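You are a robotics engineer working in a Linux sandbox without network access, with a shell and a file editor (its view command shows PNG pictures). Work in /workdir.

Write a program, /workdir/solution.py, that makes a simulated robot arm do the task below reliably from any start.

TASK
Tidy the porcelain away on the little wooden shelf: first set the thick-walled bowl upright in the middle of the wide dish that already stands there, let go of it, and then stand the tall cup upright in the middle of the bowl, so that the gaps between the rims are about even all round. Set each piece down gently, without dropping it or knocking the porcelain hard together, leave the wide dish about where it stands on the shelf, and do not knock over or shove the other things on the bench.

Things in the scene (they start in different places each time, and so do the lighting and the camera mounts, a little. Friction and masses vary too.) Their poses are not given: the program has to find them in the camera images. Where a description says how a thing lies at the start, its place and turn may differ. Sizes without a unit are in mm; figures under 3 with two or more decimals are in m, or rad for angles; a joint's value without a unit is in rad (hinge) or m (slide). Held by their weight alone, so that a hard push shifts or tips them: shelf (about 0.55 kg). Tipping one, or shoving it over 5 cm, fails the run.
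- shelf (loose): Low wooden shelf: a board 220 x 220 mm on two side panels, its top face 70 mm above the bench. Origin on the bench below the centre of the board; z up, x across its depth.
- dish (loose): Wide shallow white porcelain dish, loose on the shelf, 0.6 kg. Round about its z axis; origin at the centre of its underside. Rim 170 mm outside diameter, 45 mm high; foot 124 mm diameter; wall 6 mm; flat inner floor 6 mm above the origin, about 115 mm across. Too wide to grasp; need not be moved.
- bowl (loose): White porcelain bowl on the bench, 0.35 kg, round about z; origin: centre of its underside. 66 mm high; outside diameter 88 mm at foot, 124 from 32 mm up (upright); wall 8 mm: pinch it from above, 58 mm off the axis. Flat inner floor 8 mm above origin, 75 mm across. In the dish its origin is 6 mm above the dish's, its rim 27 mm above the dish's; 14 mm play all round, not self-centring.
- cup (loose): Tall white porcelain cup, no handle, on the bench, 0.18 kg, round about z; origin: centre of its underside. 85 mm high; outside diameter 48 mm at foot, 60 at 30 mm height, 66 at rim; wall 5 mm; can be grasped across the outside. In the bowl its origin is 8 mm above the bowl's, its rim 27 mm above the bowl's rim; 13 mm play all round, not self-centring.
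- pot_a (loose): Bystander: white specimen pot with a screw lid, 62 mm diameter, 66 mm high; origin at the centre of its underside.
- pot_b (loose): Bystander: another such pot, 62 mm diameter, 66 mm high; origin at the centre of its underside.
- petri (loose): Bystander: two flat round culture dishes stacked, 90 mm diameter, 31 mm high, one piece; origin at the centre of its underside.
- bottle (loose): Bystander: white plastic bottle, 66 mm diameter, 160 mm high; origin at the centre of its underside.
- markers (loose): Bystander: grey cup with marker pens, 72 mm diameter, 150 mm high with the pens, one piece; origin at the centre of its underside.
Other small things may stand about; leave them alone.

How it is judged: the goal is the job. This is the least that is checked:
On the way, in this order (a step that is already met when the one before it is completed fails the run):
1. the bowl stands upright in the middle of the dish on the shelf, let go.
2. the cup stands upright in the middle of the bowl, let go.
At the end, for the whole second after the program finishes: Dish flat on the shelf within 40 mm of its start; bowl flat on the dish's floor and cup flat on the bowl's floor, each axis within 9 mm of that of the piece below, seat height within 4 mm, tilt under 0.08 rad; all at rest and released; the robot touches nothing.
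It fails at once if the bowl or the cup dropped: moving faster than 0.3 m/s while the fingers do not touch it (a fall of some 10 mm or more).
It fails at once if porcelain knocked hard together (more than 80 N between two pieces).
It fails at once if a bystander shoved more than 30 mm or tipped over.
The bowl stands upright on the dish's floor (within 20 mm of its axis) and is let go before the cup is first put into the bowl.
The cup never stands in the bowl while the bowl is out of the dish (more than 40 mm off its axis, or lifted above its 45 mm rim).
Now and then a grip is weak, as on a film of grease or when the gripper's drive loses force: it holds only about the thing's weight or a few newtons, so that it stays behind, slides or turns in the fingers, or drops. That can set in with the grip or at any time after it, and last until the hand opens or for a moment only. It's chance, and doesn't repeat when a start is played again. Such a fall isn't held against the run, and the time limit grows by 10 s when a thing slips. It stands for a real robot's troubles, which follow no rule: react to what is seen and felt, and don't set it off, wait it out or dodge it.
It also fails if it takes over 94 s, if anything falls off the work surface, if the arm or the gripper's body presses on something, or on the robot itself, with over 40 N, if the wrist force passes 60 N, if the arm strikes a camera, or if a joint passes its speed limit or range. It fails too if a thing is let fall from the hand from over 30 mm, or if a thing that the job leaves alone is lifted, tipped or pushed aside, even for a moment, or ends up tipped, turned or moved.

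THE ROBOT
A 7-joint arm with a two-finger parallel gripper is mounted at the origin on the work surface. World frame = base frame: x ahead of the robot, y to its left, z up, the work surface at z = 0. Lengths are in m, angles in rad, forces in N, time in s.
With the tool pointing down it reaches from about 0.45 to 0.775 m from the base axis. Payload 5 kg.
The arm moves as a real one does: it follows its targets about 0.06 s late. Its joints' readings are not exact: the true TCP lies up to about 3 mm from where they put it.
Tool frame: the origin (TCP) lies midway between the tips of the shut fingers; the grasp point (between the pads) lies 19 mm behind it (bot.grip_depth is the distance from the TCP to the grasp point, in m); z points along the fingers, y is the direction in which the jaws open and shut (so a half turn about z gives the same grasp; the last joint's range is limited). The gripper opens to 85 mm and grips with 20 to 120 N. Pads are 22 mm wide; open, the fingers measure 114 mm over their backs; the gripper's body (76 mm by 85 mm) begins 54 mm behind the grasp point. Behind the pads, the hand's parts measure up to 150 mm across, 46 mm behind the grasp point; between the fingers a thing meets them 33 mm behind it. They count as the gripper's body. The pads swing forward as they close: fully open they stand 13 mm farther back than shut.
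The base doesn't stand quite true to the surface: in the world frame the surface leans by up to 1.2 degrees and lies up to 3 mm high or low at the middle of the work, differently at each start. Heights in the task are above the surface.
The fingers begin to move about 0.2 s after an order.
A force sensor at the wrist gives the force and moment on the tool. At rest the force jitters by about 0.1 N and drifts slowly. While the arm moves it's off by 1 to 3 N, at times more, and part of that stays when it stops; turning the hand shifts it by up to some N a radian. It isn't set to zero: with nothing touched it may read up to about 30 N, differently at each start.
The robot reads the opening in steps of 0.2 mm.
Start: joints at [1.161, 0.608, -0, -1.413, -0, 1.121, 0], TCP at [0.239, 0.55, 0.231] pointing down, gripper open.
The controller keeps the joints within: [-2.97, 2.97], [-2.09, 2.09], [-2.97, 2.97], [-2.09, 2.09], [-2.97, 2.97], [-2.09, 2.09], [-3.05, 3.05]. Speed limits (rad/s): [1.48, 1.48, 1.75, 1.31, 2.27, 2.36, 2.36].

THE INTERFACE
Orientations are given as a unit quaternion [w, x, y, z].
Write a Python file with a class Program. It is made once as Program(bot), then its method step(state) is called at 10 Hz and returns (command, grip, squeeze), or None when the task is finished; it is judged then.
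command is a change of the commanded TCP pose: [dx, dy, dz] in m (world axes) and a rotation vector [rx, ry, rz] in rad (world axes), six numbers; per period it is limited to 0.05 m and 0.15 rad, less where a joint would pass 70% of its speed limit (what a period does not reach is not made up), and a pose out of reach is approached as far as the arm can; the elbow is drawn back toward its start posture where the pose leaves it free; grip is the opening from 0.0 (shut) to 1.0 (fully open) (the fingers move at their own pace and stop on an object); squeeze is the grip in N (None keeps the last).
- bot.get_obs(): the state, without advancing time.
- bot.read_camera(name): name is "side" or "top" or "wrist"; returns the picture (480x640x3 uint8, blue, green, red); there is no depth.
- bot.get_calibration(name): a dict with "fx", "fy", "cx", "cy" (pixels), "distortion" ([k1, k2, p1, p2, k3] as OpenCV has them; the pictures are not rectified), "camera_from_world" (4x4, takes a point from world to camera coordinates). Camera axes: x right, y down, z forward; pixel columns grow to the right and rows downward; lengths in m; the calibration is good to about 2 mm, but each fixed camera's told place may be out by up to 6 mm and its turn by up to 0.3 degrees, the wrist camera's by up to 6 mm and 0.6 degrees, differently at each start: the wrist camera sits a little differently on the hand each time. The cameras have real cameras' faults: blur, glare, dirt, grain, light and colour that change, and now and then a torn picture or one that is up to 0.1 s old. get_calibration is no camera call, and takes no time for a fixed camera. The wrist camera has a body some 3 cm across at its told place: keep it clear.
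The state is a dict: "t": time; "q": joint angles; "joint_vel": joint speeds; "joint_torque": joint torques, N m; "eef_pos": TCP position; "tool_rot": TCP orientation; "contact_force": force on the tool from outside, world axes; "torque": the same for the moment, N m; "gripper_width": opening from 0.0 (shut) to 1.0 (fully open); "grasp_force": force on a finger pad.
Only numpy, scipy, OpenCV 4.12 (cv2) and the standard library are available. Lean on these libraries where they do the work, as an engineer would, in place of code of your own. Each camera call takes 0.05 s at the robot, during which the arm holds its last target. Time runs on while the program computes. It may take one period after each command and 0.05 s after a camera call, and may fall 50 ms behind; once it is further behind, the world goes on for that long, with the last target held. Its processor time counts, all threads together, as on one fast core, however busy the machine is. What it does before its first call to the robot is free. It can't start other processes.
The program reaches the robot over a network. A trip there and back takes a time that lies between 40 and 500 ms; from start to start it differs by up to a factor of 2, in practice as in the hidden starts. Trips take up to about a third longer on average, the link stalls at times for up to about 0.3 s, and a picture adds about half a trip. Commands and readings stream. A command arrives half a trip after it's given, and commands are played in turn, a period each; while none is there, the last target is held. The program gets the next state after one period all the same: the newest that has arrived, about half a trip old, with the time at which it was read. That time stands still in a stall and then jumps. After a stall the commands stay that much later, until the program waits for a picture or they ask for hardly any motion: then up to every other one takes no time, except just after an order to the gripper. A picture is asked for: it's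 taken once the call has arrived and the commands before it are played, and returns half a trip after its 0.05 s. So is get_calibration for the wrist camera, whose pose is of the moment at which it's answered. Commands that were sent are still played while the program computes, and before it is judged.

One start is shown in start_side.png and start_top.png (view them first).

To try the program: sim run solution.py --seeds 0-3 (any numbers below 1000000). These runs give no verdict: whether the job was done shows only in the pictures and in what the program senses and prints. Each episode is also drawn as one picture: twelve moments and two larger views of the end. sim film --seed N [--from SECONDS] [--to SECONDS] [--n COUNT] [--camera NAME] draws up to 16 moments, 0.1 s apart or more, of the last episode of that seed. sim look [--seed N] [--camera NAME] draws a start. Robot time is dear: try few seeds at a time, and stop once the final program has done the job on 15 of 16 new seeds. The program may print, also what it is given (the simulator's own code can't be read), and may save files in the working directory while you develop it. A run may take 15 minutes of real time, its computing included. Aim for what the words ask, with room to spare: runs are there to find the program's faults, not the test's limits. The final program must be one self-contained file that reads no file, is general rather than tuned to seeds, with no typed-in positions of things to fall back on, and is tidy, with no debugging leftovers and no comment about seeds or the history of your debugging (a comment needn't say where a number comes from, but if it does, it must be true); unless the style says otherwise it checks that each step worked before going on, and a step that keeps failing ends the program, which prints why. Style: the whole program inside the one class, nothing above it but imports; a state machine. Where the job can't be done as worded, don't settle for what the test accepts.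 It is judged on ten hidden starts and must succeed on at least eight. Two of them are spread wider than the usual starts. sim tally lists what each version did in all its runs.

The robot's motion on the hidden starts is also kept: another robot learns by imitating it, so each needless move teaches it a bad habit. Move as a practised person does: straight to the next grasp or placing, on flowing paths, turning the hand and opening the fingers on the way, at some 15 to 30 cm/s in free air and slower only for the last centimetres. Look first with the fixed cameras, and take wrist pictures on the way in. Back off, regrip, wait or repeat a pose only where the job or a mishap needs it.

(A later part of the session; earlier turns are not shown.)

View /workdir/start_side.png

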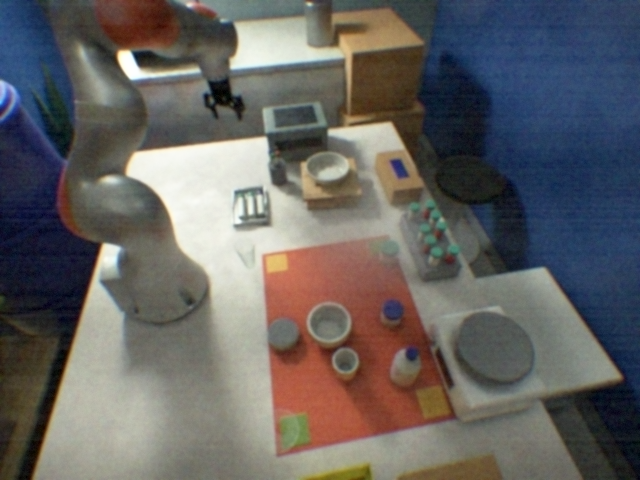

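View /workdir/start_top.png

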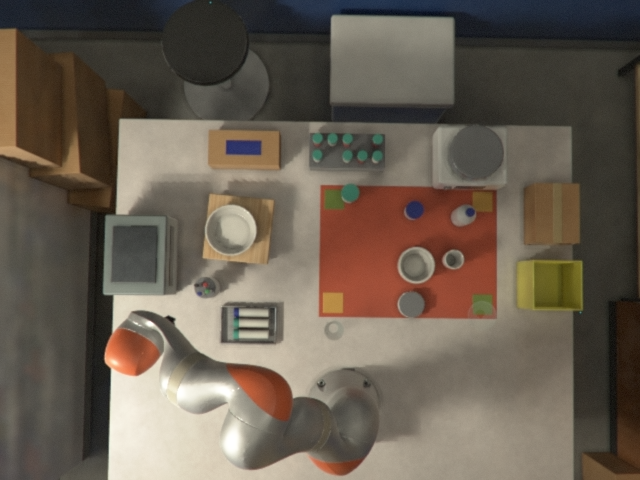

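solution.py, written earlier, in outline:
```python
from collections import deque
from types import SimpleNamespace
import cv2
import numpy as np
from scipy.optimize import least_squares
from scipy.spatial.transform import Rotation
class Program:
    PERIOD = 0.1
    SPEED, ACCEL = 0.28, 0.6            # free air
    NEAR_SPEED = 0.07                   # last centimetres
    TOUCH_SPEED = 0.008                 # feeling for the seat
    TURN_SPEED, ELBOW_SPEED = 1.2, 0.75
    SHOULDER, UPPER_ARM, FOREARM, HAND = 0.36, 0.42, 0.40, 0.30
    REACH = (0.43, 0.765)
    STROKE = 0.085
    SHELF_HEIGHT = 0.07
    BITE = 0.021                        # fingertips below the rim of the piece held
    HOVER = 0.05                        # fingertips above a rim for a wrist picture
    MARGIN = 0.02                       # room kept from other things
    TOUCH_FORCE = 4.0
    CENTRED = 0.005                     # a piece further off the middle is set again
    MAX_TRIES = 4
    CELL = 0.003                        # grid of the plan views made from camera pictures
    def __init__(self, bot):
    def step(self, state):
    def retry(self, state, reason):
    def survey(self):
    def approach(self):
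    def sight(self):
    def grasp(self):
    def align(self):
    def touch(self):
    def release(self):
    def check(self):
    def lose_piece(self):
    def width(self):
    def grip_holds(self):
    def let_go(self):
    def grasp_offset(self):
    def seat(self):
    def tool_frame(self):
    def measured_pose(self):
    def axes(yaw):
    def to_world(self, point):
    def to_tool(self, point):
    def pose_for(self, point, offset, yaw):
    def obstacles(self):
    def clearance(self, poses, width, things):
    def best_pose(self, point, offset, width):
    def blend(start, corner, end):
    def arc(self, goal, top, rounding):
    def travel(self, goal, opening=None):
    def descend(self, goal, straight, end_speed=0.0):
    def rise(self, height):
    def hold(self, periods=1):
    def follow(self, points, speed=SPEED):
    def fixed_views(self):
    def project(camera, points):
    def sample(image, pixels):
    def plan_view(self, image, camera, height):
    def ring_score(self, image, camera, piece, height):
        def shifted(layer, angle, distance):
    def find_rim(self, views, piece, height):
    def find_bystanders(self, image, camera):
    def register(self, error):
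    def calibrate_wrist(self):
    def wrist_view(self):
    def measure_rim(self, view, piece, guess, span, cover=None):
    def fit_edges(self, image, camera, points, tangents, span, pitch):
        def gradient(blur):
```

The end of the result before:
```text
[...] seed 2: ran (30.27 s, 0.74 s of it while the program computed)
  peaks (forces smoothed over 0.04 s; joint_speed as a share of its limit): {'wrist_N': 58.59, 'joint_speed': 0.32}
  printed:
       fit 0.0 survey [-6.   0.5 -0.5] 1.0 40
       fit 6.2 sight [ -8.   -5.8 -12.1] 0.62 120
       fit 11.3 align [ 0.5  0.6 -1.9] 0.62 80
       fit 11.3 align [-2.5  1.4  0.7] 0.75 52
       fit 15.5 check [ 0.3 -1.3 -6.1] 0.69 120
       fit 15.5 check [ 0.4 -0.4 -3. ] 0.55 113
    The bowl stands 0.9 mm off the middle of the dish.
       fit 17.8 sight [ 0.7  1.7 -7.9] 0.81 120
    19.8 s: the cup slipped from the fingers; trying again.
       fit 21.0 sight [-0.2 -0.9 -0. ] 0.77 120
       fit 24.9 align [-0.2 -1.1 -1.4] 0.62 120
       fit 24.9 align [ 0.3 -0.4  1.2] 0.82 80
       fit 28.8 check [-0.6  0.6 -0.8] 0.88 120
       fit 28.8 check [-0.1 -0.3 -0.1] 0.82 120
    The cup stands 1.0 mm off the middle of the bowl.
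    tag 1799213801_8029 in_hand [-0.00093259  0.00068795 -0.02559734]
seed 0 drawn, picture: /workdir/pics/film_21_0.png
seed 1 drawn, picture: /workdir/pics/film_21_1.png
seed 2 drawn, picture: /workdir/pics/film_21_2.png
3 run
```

```bash
cd /workdir; cat > show.py <<'E'
import pickle,glob,sys,numpy as np,cv2
from solution import Program
np.set_printoptions(precision=1,suppress=True,linewidth=170)
def load(t): return pickle.load(open(glob.glob('data/run_*%s.pkl'%t)[-1],'rb'))
def tiles(d):
    ims={}
    for t,state,a,r,pose in d['F']:
        if state=='survey': continue
        im=ims.setdefault((t,state),a[0].copy())
        for u in Program.project(a[1],a[2]+r[0]): cv2.circle(im,tuple(int(x) for x in u.round()),1,(255,0,0),-1)
        cv2.putText(im,'%.1f %s'%(t,state),(5,25),0,.8,(0,255,0),2)
    return list(ims.values())
if __name__=='__main__':
  if sys.argv[1]=='log':
    d=load(sys.argv[2])
    for st,state,pose,op,n in d['L']:
        if (len(sys.argv)>3 and float(sys.argv[3])<=st['t']<=float(sys.argv[4])):
            print('%.2f %-8s n%2d cz %.1f z %.1f op %.0f w %.1f g %.0f'%(st['t'],state,n,pose[2]*1e3,st['eef_pos'][2]*1e3,op*1e3,st['gripper_width']*85,st['grasp_force']),st['contact_force']-d['L'][0][0]['contact_force'],(st['torque']-d['L'][0][0]['torque'])*10)
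  else:
    ims=[i for t in sys.argv[2:] for i in tiles(load(t))];k=3 if len(ims)<13 else 6
    ims+=[ims[0]*0]*(-len(ims)%k);m=np.vstack([np.hstack(ims[i:i+k]) for i in range(0,len(ims),k)])
    cv2.imwrite('m.png',m if k==3 else cv2.resize(m,None,fx=.5,fy=.5,interpolation=cv2.INTER_AREA))
E
python3 show.py im 8025 ; python3 show.py log 8029 6 29
```

View /workdir/m.png

View /workdir/pics/film_21_2.png

```text
6.41 grasp    n 7 cz 105.8 z 116.0 op 36 w 35.9 g 0 [-0.1 -0.3 -0.1] [ 0.5 -3.1  0.9]
6.49 grasp    n 6 cz 92.9 z 116.0 op 36 w 35.9 g 0 [-0.1 -0.2  0.2] [ 0.5 -3.2  0.8]
6.61 grasp    n 5 cz 74.8 z 114.2 op 36 w 35.9 g 0 [-0.5 -0.1  0. ] [ 0.7 -3.   0.6]
6.71 grasp    n 4 cz 59.1 z 108.2 op 36 w 35.9 g 0 [ 0.5  0.1 -0.2] [ 0.7 -2.8  0.8]
6.78 grasp    n 3 cz 48.7 z 101.1 op 36 w 35.9 g 0 [0.3 0.3 0.5] [ 0.6 -3.   0.7]
6.90 grasp    n 2 cz 42.0 z 81.7 op 36 w 35.9 g 0 [-0.7 -0.6  0.7] [ 0.6 -3.1  0.6]
7.02 grasp    n 1 cz 35.5 z 62.4 op 0 w 35.9 g 0 [ 0.3 -0.7 -1.5] [ 0.3 -3.2  0.7]
7.08 grasp    n 0 cz 32.9 z 55.1 op 0 w 35.9 g 0 [-0.3 -0.2 -1. ] [ 0.5 -3.   0.8]
7.22 grasp    n 0 cz 32.9 z 43.3 op 0 w 35.9 g 0 [-0.5 -0.1 -1.3] [ 0.5 -3.1  0.6]
7.31 grasp    n 0 cz 32.9 z 37.9 op 0 w 35.9 g 0 [-0.3 -0.4  0.5] [ 0.7 -3.1  0.7]
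7.37 grasp    n 0 cz 32.9 z 35.0 op 0 w 35.9 g 0 [-0.7  0.4 -0.7] [ 0.4 -2.9  0.7]
7.52 grasp    n 0 cz 32.9 z 32.8 op 0 w 20.2 g 0 [-0.3 -0.1 -0.3] [ 0.5 -3.1  0.7]
7.61 align    n32 cz 36.2 z 32.9 op 0 w 8.8 g 57 [0.8 0.1 7. ] [ 2.7 -3.8  0.8]
7.71 align    n31 cz 44.6 z 33.0 op 0 w 8.8 g 57 [-1.   0.5  3.8] [ 3.  -3.2  1. ]
7.77 align    n30 cz 59.3 z 33.0 op 0 w 8.8 g 57 [-0.7  0.4  3.7] [ 3.1 -3.2  0.9]
7.90 align    n29 cz 79.5 z 34.6 op 0 w 8.8 g 56 [-1.  -0.7 -4. ] [-1.  -1.9  0.8]
8.01 align    n28 cz 103.4 z 41.2 op 0 w 8.8 g 57 [-0.2 -0.2 -3.3] [-1.2 -2.   0.9]
8.10 align    n27 cz 125.1 z 52.2 op 0 w 8.8 g 57 [ 0.5 -0.7 -2.8] [-1.1 -1.9  0.7]
8.21 align    n26 cz 142.1 z 71.6 op 0 w 8.8 g 57 [-1.  -0.6 -4.3] [-1.2 -2.   0.7]
8.31 align    n25 cz 155.1 z 94.2 op 0 w 8.8 g 57 [-0.4  0.1 -4.8] [-1.4 -2.1  0.8]
8.41 align    n24 cz 165.0 z 116.9 op 0 w 8.8 g 57 [ 0.6 -0.8 -3.8] [-1.3 -2.1  0.7]
8.52 align    n23 cz 172.4 z 137.1 op 0 w 8.8 g 57 [-0.7 -1.3 -2.9] [-1.1 -1.8  0.6]
8.56 align    n22 cz 177.9 z 143.6 op 0 w 8.8 g 57 [-0.2 -1.3 -3.3] [-1.7 -1.7  0.6]
8.72 align    n21 cz 182.0 z 162.1 op 0 w 8.8 g 57 [ 0.5 -0.7 -4.7] [-1.1 -2.2  0.7]
8.78 align    n20 cz 184.7 z 167.1 op 0 w 8.8 g 57 [-0.1 -1.5 -3.6] [-1.4 -2.2  0.7]
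8.91 align    n19 cz 186.6 z 175.8 op 0 w 8.8 g 57 [-0.9 -0.7 -3.3] [-0.9 -2.2  0.6]
8.99 align    n18 cz 187.6 z 179.7 op 0 w 8.8 g 57 [-1.6 -1.  -2.7] [-1.2 -2.3  0.6]
9.08 align    n17 cz 188.0 z 182.9 op 0 w 8.8 g 57 [ 0.4 -1.4 -4. ] [-1.1 -2.3  0.7]
9.22 align    n16 cz 188.0 z 185.9 op 0 w 8.8 g 57 [ 1.  -0.5 -5.4] [-1.1 -2.2  0.5]
9.32 align    n15 cz 188.0 z 187.2 op 0 w 8.8 g 57 [-0.1 -1.  -3.5] [-1.  -2.2  0.4]
9.41 align    n14 cz 188.0 z 187.7 op 0 w 8.8 g 57 [ 0.3  0.5 -2.9] [-1.  -2.3  0.6]
9.51 align    n13 cz 188.0 z 187.9 op 0 w 8.8 g 57 [-0.7 -2.1 -4.6] [-1.  -2.3  0.3]
9.61 align    n12 cz 188.0 z 187.9 op 0 w 8.8 g 57 [ 0.4 -1.9 -4. ] [-1.  -2.3  0.4]
9.62 align    n11 cz 188.0 z 187.9 op 0 w 8.8 g 57 [-0.4 -1.1 -4.3] [-1.1 -2.4  0.5]
9.81 align    n10 cz 188.0 z 187.9 op 0 w 8.8 g 57 [ 0.5 -1.4 -4.8] [-1.  -2.4  0.3]
9.90 align    n 9 cz 188.0 z 187.9 op 0 w 8.8 g 57 [ 0.2 -2.2 -3.7] [-1.8 -2.3  0.4]
10.00 align    n 8 cz 188.0 z 187.9 op 0 w 8.8 g 57 [-1.   0.1 -2.2] [-1.  -2.4  0.2]
10.10 align    n 7 cz 188.0 z 187.9 op 0 w 8.8 g 57 [ 0.9 -1.3 -3.9] [-1.  -2.2  0.2]
10.20 align    n 6 cz 188.0 z 187.9 op 0 w 8.8 g 57 [-0.6 -1.5 -3.5] [-0.9 -2.2  0.2]
10.32 align    n 5 cz 188.0 z 187.8 op 0 w 8.8 g 57 [ 0.6 -0.9 -4.7] [-0.8 -2.2  0.3]
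10.42 align    n 4 cz 188.0 z 187.8 op 0 w 8.8 g 57 [-0.5 -0.8 -3.3] [-0.8 -2.3  0.2]
10.52 align    n 3 cz 188.0 z 187.9 op 0 w 8.8 g 57 [ 0.9  0.4 -3.7] [-0.8 -2.3  0.2]
10.56 align    n 2 cz 188.0 z 187.9 op 0 w 8.8 g 57 [ 0.3  0.3 -4.2] [-0.2 -2.1  0.2]
10.72 align    n 1 cz 188.0 z 187.8 op 0 w 8.8 g 57 [ 0.5  1.1 -3.5] [-0.5 -2.2  0.2]
10.79 align    n 0 cz 188.0 z 187.9 op 0 w 8.8 g 57 [-0.4  0.1 -3.6] [-0.1 -2.   0.2]
10.90 touch    n 7 cz 185.7 z 187.8 op 0 w 8.8 g 57 [-0.   0.1 -2.7] [-0.3 -1.7  0.1]
11.46 touch    n 6 cz 178.5 z 187.8 op 0 w 8.8 g 57 [ 0.  -0.2 -3.5] [-0.7 -2.1  0.3]
11.53 touch    n 5 cz 166.4 z 187.8 op 0 w 8.8 g 57 [ 0.4 -0.5 -2.5] [-0.8 -2.4  0.2]
11.66 touch    n 4 cz 152.5 z 184.9 op 0 w 8.8 g 57 [ 0.5 -0.2 -1.5] [-0.7 -2.5  0.2]
11.73 touch    n 3 cz 143.4 z 180.1 op 0 w 8.8 g 57 [ 0.1  0.6 -5.6] [-0.6 -2.3  0.2]
11.84 touch    n 2 cz 137.1 z 171.0 op 0 w 8.8 g 57 [ 0.5 -0.8 -3. ] [-0.8 -2.1  0.1]
11.93 touch    n 1 cz 131.0 z 158.9 op 0 w 8.8 g 57 [ 0.2 -0.1 -2.5] [-0.9 -2.   0.3]
12.03 touch    n 0 cz 128.6 z 147.3 op 0 w 8.8 g 57 [ 0.2 -0.6 -4.1] [-0.7 -2.   0.1]
12.13 touch    n 0 cz 127.8 z 140.8 op 0 w 8.8 g 57 [ 0.4  0.1 -4. ] [-0.6 -2.2  0.2]
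12.24 touch    n 0 cz 127.0 z 134.2 op 0 w 8.8 g 57 [ 0.5 -0.5 -4.1] [-0.6 -2.   0.2]
12.36 touch    n 0 cz 126.2 z 129.2 op 0 w 8.8 g 57 [ 0.2  0.  -3.5] [-1.  -2.   0.2]
12.43 touch    n 0 cz 125.4 z 128.1 op 0 w 8.8 g 57 [-0.1 -0.5 -3.6] [-0.7 -2.   0. ]
12.55 touch    n 0 cz 124.6 z 127.2 op 0 w 8.8 g 57 [ 0.1 -0.7 -3.7] [-0.8 -2.1  0.1]
12.65 touch    n 0 cz 123.8 z 126.4 op 0 w 8.8 g 57 [-0.2 -0.6 -3.4] [-0.8 -2.2 -0. ]
12.73 touch    n 0 cz 123.0 z 125.7 op 0 w 8.8 g 57 [ 0.1 -0.6 -3.5] [-0.8 -2.1  0.3]
12.85 touch    n 0 cz 122.2 z 124.8 op 0 w 8.8 g 57 [-0.4 -0.2 -3.1] [-0.8 -2.2  0.1]
12.94 touch    n 0 cz 121.4 z 124.1 op 0 w 8.8 g 57 [-0.2 -0.5 -3.3] [-0.8 -2.   0.3]
13.05 touch    n 0 cz 120.6 z 123.2 op 0 w 8.8 g 57 [ 0.1 -0.1 -3.6] [-0.8 -2.1  0.2]
13.15 touch    n 0 cz 119.8 z 122.4 op 0 w 8.8 g 57 [ 0.1 -0.4 -3.4] [-0.8 -2.1  0.1]
13.24 touch    n 0 cz 119.0 z 121.7 op 0 w 8.8 g 57 [-0.3 -0.4 -3.7] [-0.8 -2.1  0. ]
13.34 touch    n 0 cz 118.2 z 120.9 op 0 w 8.8 g 57 [-0.  -0.4 -3.6] [-0.8 -2.   0.1]
13.43 touch    n 0 cz 117.4 z 120.2 op 0 w 8.8 g 57 [-0.2 -0.6 -3.5] [-0.8 -2.2  0.2]
13.54 touch    n 0 cz 116.6 z 119.3 op 0 w 8.8 g 57 [-0.5 -0.6 -1.9] [-0.6 -1.9  0.2]
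13.64 release  n 0 cz 118.6 z 118.6 op 28 w 8.8 g 57 [ 0.1 -1.4  0.8] [-0.3 -1.5  0.4]
13.74 release  n 0 cz 118.6 z 117.9 op 28 w 8.8 g 58 [-1.2 -3.   7.2] [-1.6  0.3  0.7]
13.83 release  n 0 cz 118.6 z 117.6 op 28 w 8.8 g 60 [-2.7 -6.5 22.9] [-8.   4.5  0.8]
13.94 release  n 0 cz 118.6 z 118.0 op 28 w 8.8 g 57 [-1.   0.8  2.8] [5.4 0.9 0.9]
14.04 release  n 0 cz 118.6 z 118.7 op 28 w 8.8 g 57 [ 0.1  0.5 -1.4] [ 2.9 -1.8  0.1]
14.10 release  n 0 cz 118.6 z 118.6 op 28 w 14.8 g 0 [ 0.1 -0.4 -0.2] [ 0.7 -0.7  0.2]
14.22 check    n 8 cz 120.9 z 118.6 op 28 w 27.9 g 0 [ 0.1 -0.2 -0.4] [ 0.9 -0.8  0.2]
14.35 check    n 7 cz 127.8 z 118.6 op 28 w 27.9 g 0 [-0.  -0.2 -0.2] [ 0.8 -0.8  0.2]
14.46 check    n 6 cz 139.4 z 118.6 op 28 w 27.9 g 0 [ 0.1 -0.  -0.2] [ 0.7 -0.7  0.2]
14.54 check    n 5 cz 155.6 z 119.6 op 28 w 27.9 g 0 [-0.6 -0.4 -0.7] [ 0.8 -0.8  0.2]
14.62 check    n 4 cz 171.9 z 122.3 op 28 w 27.9 g 0 [-0.2  0.2 -0.9] [ 0.7 -0.5  0.2]
14.75 check    n 3 cz 183.5 z 133.9 op 28 w 27.9 g 0 [ 0.2 -0.2  0.1] [ 0.7 -0.7  0.1]
14.85 check    n 2 cz 190.4 z 148.0 op 28 w 27.9 g 0 [ 0.2  0.2 -1. ] [ 0.8 -0.9  0.2]
14.95 check    n 1 cz 192.7 z 164.4 op 28 w 27.9 g 0 [-0.8 -1.   0.1] [ 0.8 -0.8  0.2]
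15.03 check    n 0 cz 192.7 z 175.3 op 28 w 27.9 g 0 [-0.8 -1.   0.8] [ 0.9 -0.9  0.1]
15.10 sight    n17 cz 192.7 z 183.6 op 85 w 27.9 g 0 [-1.3  0.6  1.7] [ 0.6 -0.8  0.2]
15.62 sight    n16 cz 192.7 z 192.7 op 85 w 27.9 g 0 [0.1 0.  0.1] [ 0.7 -0.8  0.2]
15.72 sight    n15 cz 192.7 z 192.7 op 85 w 27.9 g 0 [0.4 0.  0.1] [ 0.9 -0.8  0.1]
15.84 sight    n14 cz 192.7 z 192.7 op 85 w 27.9 g 0 [-0.4  2.3  0.3] [ 1.7 -0.7  0.2]
15.91 sight    n13 cz 192.7 z 192.7 op 85 w 28.5 g 0 [0.2 1.2 0.2] [ 0.9 -1.   0.1]
16.03 sight    n12 cz 192.7 z 192.7 op 85 w 46.1 g 0 [0.4 0.6 0.5] [ 1.5 -1.1  0.1]
16.12 sight    n11 cz 192.7 z 192.7 op 85 w 59.5 g 0 [ 0.   0.3 -0.3] [ 1.1 -1.1  0.1]
16.23 sight    n10 cz 192.7 z 192.7 op 85 w 73.6 g 0 [ 0.5 -0.5  0. ] [ 1.  -1.1  0.3]
16.33 sight    n 9 cz 192.7 z 192.7 op 85 w 84.9 g 0 [ 1.3 -0.   1. ] [ 0.8 -1.2  0.2]
16.42 sight    n 8 cz 191.7 z 192.7 op 85 w 85.0 g 0 [ 1.  -0.6  0.3] [ 0.7 -1.2  0.4]
16.53 sight    n 7 cz 188.8 z 192.7 op 85 w 85.0 g 0 [0.1 0.4 0. ] [ 1.6 -1.3  0.3]
16.61 sight    n 6 cz 182.6 z 192.7 op 85 w 85.0 g 0 [ 0.3 -0.1 -0.2] [ 0.9 -1.3  0.2]
16.73 sight    n 5 cz 171.9 z 192.3 op 85 w 85.0 g 0 [-1.1 -1.4 -0.4] [ 0.9 -1.6  0.4]
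16.79 sight    n 4 cz 158.3 z 191.3 op 85 w 85.0 g 0 [-0.3 -1.   0.2] [ 1.  -1.4  0.3]
16.79 sight    n 3 cz 145.8 z 191.3 op 85 w 85.0 g 0 [-0.3 -1.   0.2] [ 1.  -1.4  0.3]
17.02 sight    n 2 cz 137.8 z 182.6 op 85 w 85.0 g 0 [-1. -3. -1.] [-0.7 -0.8  0.3]
17.13 sight    n 1 cz 135.0 z 175.2 op 85 w 85.0 g 0 [-1.2 -0.2 -0.5] [ 1.  -1.4  0.4]
17.19 sight    n 0 cz 135.0 z 168.0 op 85 w 85.0 g 0 [-1.6 -2.3  0.6] [ 0.3 -1.2  0.4]
17.34 grasp    n 8 cz 132.3 z 148.4 op 85 w 85.0 g 0 [-0.8 -0.2 -1.2] [ 0.4 -1.4  0.3]
17.95 grasp    n 7 cz 124.3 z 135.0 op 85 w 85.0 g 0 [-0.3 -0.5  0.1] [ 1.  -1.7  0.4]
18.03 grasp    n 6 cz 110.8 z 134.9 op 85 w 85.0 g 0 [-0.3 -0.7  1.5] [ 1.  -1.6  0.4]
18.12 grasp    n 5 cz 92.4 z 133.2 op 85 w 85.0 g 0 [ 0.3 -0.  -0. ] [ 1.  -1.8  0.4]
18.25 grasp    n 4 cz 76.5 z 124.3 op 85 w 85.0 g 0 [0.2 0.1 2.8] [ 0.8 -1.7  0.4]
18.35 grasp    n 3 cz 66.1 z 111.2 op 85 w 85.0 g 0 [ 0.6 -0.6  2.4] [ 1.  -1.7  0.4]
18.46 grasp    n 2 cz 59.3 z 92.0 op 85 w 85.0 g 0 [ 0.1  0.6 -0.4] [ 1.  -1.8  0.4]
18.54 grasp    n 1 cz 52.8 z 79.0 op 0 w 85.0 g 0 [-0.4  0.4 -7.4] [ 1.1 -1.5  0.4]
18.64 grasp    n 0 cz 50.1 z 69.9 op 0 w 85.0 g 0 [ 0.2 -0.1  0.7] [ 0.9 -1.8  0.2]
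18.74 grasp    n 0 cz 50.1 z 61.8 op 0 w 85.0 g 0 [ 0.4  0.7 -0.1] [ 0.9 -1.5  0.4]
18.84 grasp    n 0 cz 50.1 z 55.2 op 0 w 85.0 g 0 [ 0.6 -0.1 -0.2] [ 0.9 -1.8  0.4]
18.96 grasp    n 0 cz 50.1 z 50.6 op 0 w 82.7 g 0 [ 0.1  0.3 -1. ] [ 1.  -1.9  0.3]
18.97 grasp    n 0 cz 50.1 z 50.5 op 0 w 81.6 g 0 [-0.2  0.3 -1.4] [ 1.1 -1.7  0.3]
19.14 align    n21 cz 53.2 z 50.5 op 0 w 64.2 g 38 [-4.9 -0.  22.6] [1.7 7.8 0.7]
19.25 align    n20 cz 61.9 z 50.5 op 0 w 64.0 g 38 [-5.  -0.1 21.1] [1.2 7.2 0.7]
19.34 align    n19 cz 76.6 z 50.2 op 0 w 62.9 g 37 [-0.9  0.1  3.1] [ 1.3 -0.6  0.2]
19.45 align    n18 cz 97.1 z 50.2 op 0 w 63.6 g 9 [-0.  -0.  -2.1] [ 0.8 -2.   0.4]
19.53 align    n17 cz 123.0 z 52.2 op 0 w 63.6 g 9 [ 0.2 -0.4 -1.7] [ 1.  -2.1  0.3]
19.65 align    n16 cz 149.5 z 60.9 op 0 w 63.6 g 8 [ 0.2 -1.  -3.4] [ 0.2 -1.7  0.3]
19.76 align    n15 cz 173.8 z 76.2 op 0 w 62.8 g 0 [-0.7 -0.5 -1.6] [ 1.9 -1.1  0.3]
19.84 sight    n 7 cz 173.8 z 92.8 op 85 w 50.6 g 0 [-1.1 -2.2 -1.7] [ 0.5 -1.6  0.4]
19.96 sight    n 6 cz 173.8 z 121.8 op 85 w 32.6 g 0 [-1.1 -0.9 -1.7] [ 0.1 -1.3  0.4]
20.05 sight    n 5 cz 168.1 z 146.0 op 85 w 17.9 g 0 [-1.3 -2.4  1.8] [ 0.  -1.3  0.3]
20.14 sight    n 4 cz 151.2 z 168.5 op 85 w 3.2 g 0 [2.  4.6 7.8] [ 3.4 -2.4  0.4]
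20.25 sight    n 3 cz 137.8 z 174.3 op 85 w 0.0 g 0 [ 1.   1.9 -0.2] [ 2.2 -2.   0.4]
20.36 sight    n 2 cz 129.8 z 173.5 op 85 w 4.6 g 0 [0.3 0.3 1.8] [ 1.7 -1.9  0.4]
20.40 sight    n 1 cz 127.1 z 171.8 op 85 w 10.8 g 0 [1.  0.2 0.7] [ 1.1 -1.8  0.4]
20.52 sight    n 0 cz 127.1 z 157.8 op 85 w 29.5 g 0 [-0.9 -0.5 -0.4] [ 0.8 -1.7  0.5]
20.63 grasp    n 8 cz 124.7 z 141.7 op 85 w 45.5 g 0 [ 0.1  0.7 -0.4] [ 0.8 -1.9  0.5]
21.21 grasp    n 7 cz 117.3 z 127.1 op 85 w 85.0 g 0 [-0.2 -0.3  0.1] [ 1.1 -1.9  0.4]
21.32 grasp    n 6 cz 105.1 z 127.0 op 85 w 85.0 g 0 [-0.2  0.1  1.1] [ 1.1 -1.6  0.2]
21.42 grasp    n 5 cz 88.4 z 124.9 op 85 w 85.0 g 0 [-0.3  0.1  1.3] [ 1.1 -1.6  0.4]
21.52 grasp    n 4 cz 74.2 z 118.9 op 85 w 85.0 g 0 [ 0.  -0.1  1.4] [ 1.  -1.5  0.4]
21.62 grasp    n 3 cz 65.0 z 107.7 op 85 w 85.0 g 0 [-1.1 -0.1  1.3] [ 1.  -1.6  0.5]
21.72 grasp    n 2 cz 58.7 z 92.0 op 85 w 85.0 g 0 [-1.5 -1.2  0.6] [ 0.9 -1.8  0.3]
21.82 grasp    n 1 cz 52.5 z 76.4 op 0 w 85.0 g 0 [ 0.  -1.3 -6. ] [ 0.9 -1.5  0.3]
21.88 grasp    n 0 cz 50.1 z 71.9 op 0 w 85.0 g 0 [ 0.3 -1.8  1.7] [ 1.1 -1.7  0.4]
22.02 grasp    n 0 cz 50.1 z 61.5 op 0 w 85.0 g 0 [ 0.5 -1.3  0.1] [ 1.1 -1.6  0.4]
22.11 grasp    n 0 cz 50.1 z 55.8 op 0 w 85.0 g 0 [ 0.  -0.5  0.6] [ 0.9 -1.8  0.4]
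22.22 grasp    n 0 cz 50.1 z 51.1 op 0 w 85.0 g 0 [ 0.2 -0.1  0.1] [ 0.9 -1.6  0.5]
22.30 grasp    n 0 cz 50.1 z 50.0 op 0 w 75.1 g 0 [ 0.  -0.1  0.1] [ 0.9 -1.6  0.5]
22.40 align    n21 cz 53.1 z 50.1 op 0 w 62.9 g 39 [-2.1 -1.2 23.6] [-2.   3.7  0.5]
22.52 align    n20 cz 61.9 z 50.3 op 0 w 62.9 g 41 [-2.3 -0.7 11.6] [-0.5  2.1  0.3]
22.61 align    n19 cz 76.6 z 50.3 op 0 w 62.9 g 41 [-2.4 -0.5 11.6] [-0.5  2.2  0.4]
22.73 align    n18 cz 97.2 z 51.9 op 0 w 62.8 g 44 [-0.3 -0.3 -2.1] [ 1.  -1.6  0.4]
22.80 align    n17 cz 123.2 z 56.3 op 0 w 62.8 g 44 [-0.7 -0.6 -2.8] [ 1.  -1.8  0.4]
22.91 align    n16 cz 149.7 z 68.4 op 0 w 62.8 g 44 [-0.5 -1.  -2.9] [ 1.1 -1.7  0.5]
23.00 align    n15 cz 174.0 z 84.1 op 0 w 62.8 g 44 [-1.3 -1.2 -2.8] [ 0.9 -1.7  0.3]
23.12 align    n14 cz 194.3 z 111.0 op 0 w 62.8 g 44 [-0.5 -1.4 -2.3] [ 1.  -1.9  0.4]
23.20 align    n13 cz 209.0 z 132.9 op 0 w 62.8 g 44 [ 0.5 -0.8 -2.2] [ 0.6 -1.7  0.4]
23.32 align    n12 cz 217.7 z 162.8 op 0 w 62.8 g 44 [-0.  -0.9 -2.1] [ 0.9 -1.8  0.4]
23.40 align    n11 cz 221.8 z 181.6 op 0 w 62.8 g 44 [-0.   0.1 -1.5] [ 0.4 -1.7  0.3]
23.52 align    n10 cz 222.6 z 203.6 op 0 w 62.8 g 44 [-0.8 -0.2 -1.7] [ 0.9 -1.7  0.4]
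23.62 align    n 9 cz 222.6 z 213.9 op 0 w 62.8 g 44 [ 1.1 -0.6 -0.4] [ 0.7 -1.6  0.3]
23.72 align    n 8 cz 222.6 z 220.1 op 0 w 62.8 g 44 [ 0.5 -0.8 -1.1] [ 1.  -1.7  0.2]
23.82 align    n 7 cz 222.6 z 222.3 op 0 w 62.8 g 44 [ 0.6 -0.9 -0.9] [ 0.8 -1.5  0.3]
23.92 align    n 6 cz 222.6 z 222.6 op 0 w 62.8 g 44 [-0.7 -1.9 -2.1] [ 0.8 -1.3  0.1]
24.02 align    n 5 cz 222.6 z 222.6 op 0 w 62.8 g 44 [ 0.3 -2.  -2.1] [ 0.7 -1.3  0.2]
24.12 align    n 4 cz 222.6 z 222.6 op 0 w 62.8 g 44 [ 1.2  0.1 -2.3] [ 0.8 -1.2  0.1]
24.21 align    n 3 cz 222.6 z 222.6 op 0 w 62.8 g 44 [ 1.  -1.  -0.8] [ 0.8 -1.1  0.2]
24.32 align    n 2 cz 222.6 z 222.6 op 0 w 62.8 g 44 [ 0.1 -1.2 -2.6] [ 0.9 -1.2  0. ]
24.38 align    n 1 cz 222.6 z 222.6 op 0 w 62.8 g 44 [-0.9  1.2 -2. ] [ 1.9 -0.7  0. ]
24.52 align    n 0 cz 222.6 z 222.5 op 0 w 62.8 g 44 [-0.4 -0.5 -1.8] [ 1.  -0.9  0.2]
24.61 touch    n 8 cz 220.2 z 222.5 op 0 w 62.8 g 44 [ 0.2  0.1 -2.7] [ 1.2 -0.6  0.2]
25.06 touch    n 7 cz 212.7 z 222.6 op 0 w 62.8 g 44 [-0.2 -0.5 -2. ] [ 0.7 -0.7  0.2]
25.23 touch    n 6 cz 200.3 z 222.6 op 0 w 62.8 g 44 [-0.2 -0.4 -2. ] [ 0.7 -0.7  0. ]
25.34 touch    n 5 cz 183.3 z 221.9 op 0 w 62.8 g 44 [-0.3 -1.  -2. ] [ 0.7 -0.7  0.1]
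25.43 touch    n 4 cz 168.8 z 218.6 op 0 w 62.8 g 44 [-0.3 -0.2 -0.8] [ 0.6 -0.8  0. ]
25.52 touch    n 3 cz 159.3 z 211.0 op 0 w 62.8 g 44 [-0.3 -0.4  0.1] [ 0.9 -0.8  0.1]
25.62 touch    n 2 cz 152.9 z 198.0 op 0 w 62.8 g 44 [-0.2  0.3 -0.2] [ 0.7 -0.8  0.1]
25.73 touch    n 1 cz 146.7 z 181.5 op 0 w 62.8 g 44 [-0.9 -0.3 -2.1] [ 0.6 -0.5  0. ]
25.83 touch    n 0 cz 144.2 z 166.8 op 0 w 62.8 g 44 [-0.4 -0.4 -3.2] [ 0.6 -0.5  0.1]
25.90 touch    n 0 cz 143.4 z 160.4 op 0 w 62.8 g 44 [ 0.2 -0.7 -3.7] [ 0.8 -0.7  0.1]
26.03 touch    n 0 cz 142.6 z 151.5 op 0 w 62.8 g 44 [-0.1 -0.1 -1.9] [ 0.7 -0.7  0.3]
26.11 touch    n 0 cz 141.8 z 147.1 op 0 w 62.8 g 44 [-0.1 -1.  -3.5] [ 0.8 -0.6  0. ]
26.24 touch    n 0 cz 141.0 z 143.8 op 0 w 62.8 g 44 [-0.2 -0.5 -2.5] [ 0.7 -0.8  0.1]
26.30 touch    n 0 cz 140.2 z 143.4 op 0 w 62.8 g 44 [-0.4 -0.5 -2.2] [ 0.8 -0.7  0.1]
26.37 touch    n 0 cz 139.4 z 142.9 op 0 w 62.8 g 44 [-0.4 -0.5 -2.6] [ 0.8 -0.6  0. ]
26.52 touch    n 0 cz 138.6 z 141.7 op 0 w 62.8 g 44 [-0.2 -0.5 -2.4] [ 0.7 -0.7  0.1]
26.62 touch    n 0 cz 137.8 z 141.0 op 0 w 62.8 g 44 [-0.3 -1.  -2.6] [ 0.7 -0.6 -0. ]
26.73 touch    n 0 cz 137.0 z 140.5 op 0 w 62.8 g 44 [-0.7 -1.  -2.3] [ 0.9 -0.6 -0. ]
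26.82 touch    n 0 cz 136.2 z 139.7 op 0 w 62.8 g 44 [-0.4 -0.8 -1.6] [ 0.8 -0.8  0.2]
26.93 release  n 0 cz 138.8 z 138.8 op 85 w 62.8 g 45 [-2.2 -1.1  4.3] [0.1 2.1 0. ]
27.03 release  n 0 cz 138.8 z 138.6 op 85 w 62.8 g 46 [-6.3 -2.6 24.6] [-3.9 10.3 -0.2]
27.13 release  n 0 cz 138.8 z 138.4 op 85 w 62.8 g 48 [-10.3  -4.5  43.3] [-7.7 19.  -0. ]
27.23 release  n 0 cz 138.8 z 138.2 op 85 w 62.8 g 50 [-14.3  -6.4  61.9] [-11.1  27.3  -0.1]
27.33 release  n 0 cz 138.8 z 138.9 op 85 w 62.8 g 44 [-0.4 -0.7 -1.9] [ 0.8 -1.4 -0. ]
27.42 release  n 0 cz 138.8 z 138.9 op 85 w 62.8 g 44 [-0.8 -0.6 -1.4] [ 0.4 -0.7  0. ]
27.54 check    n 8 cz 141.2 z 138.8 op 85 w 78.7 g 0 [-0.4 -0.6  0.2] [ 0.7 -0.6  0.1]
27.62 check    n 7 cz 148.3 z 138.8 op 85 w 85.0 g 0 [-0.4 -0.7  0.2] [ 0.7 -0.7 -0. ]
27.73 check    n 6 cz 160.2 z 138.8 op 85 w 85.0 g 0 [-0.5 -0.7  0.3] [ 0.7 -0.8  0.1]
27.82 check    n 5 cz 176.8 z 138.8 op 85 w 85.0 g 0 [-0.4 -0.5  0.2] [ 0.6 -0.8  0. ]
27.93 check    n 4 cz 193.5 z 140.2 op 85 w 85.0 g 0 [-0.3 -0.3 -0.4] [ 0.6 -0.7  0.1]
28.02 check    n 3 cz 205.3 z 144.9 op 85 w 85.0 g 0 [ 0.3 -0.2 -0.5] [ 0.6 -0.6  0.1]
28.12 check    n 2 cz 212.5 z 154.6 op 85 w 85.0 g 0 [-0.4 -0.5  0. ] [ 0.8 -0.7  0.1]
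28.23 check    n 1 cz 214.8 z 170.4 op 85 w 85.0 g 0 [ 1.  -1.   0.3] [ 0.8 -0.7  0.1]
28.32 check    n 0 cz 214.8 z 185.8 op 85 w 85.0 g 0 [-0.1 -0.8  0.3] [ 0.6 -0.6  0.1]
28.36 None     n 0 cz 214.8 z 192.5 op 85 w 85.0 g 0 [ 0.1 -0.7  2.9] [ 0.6 -0.6  0.1]
```

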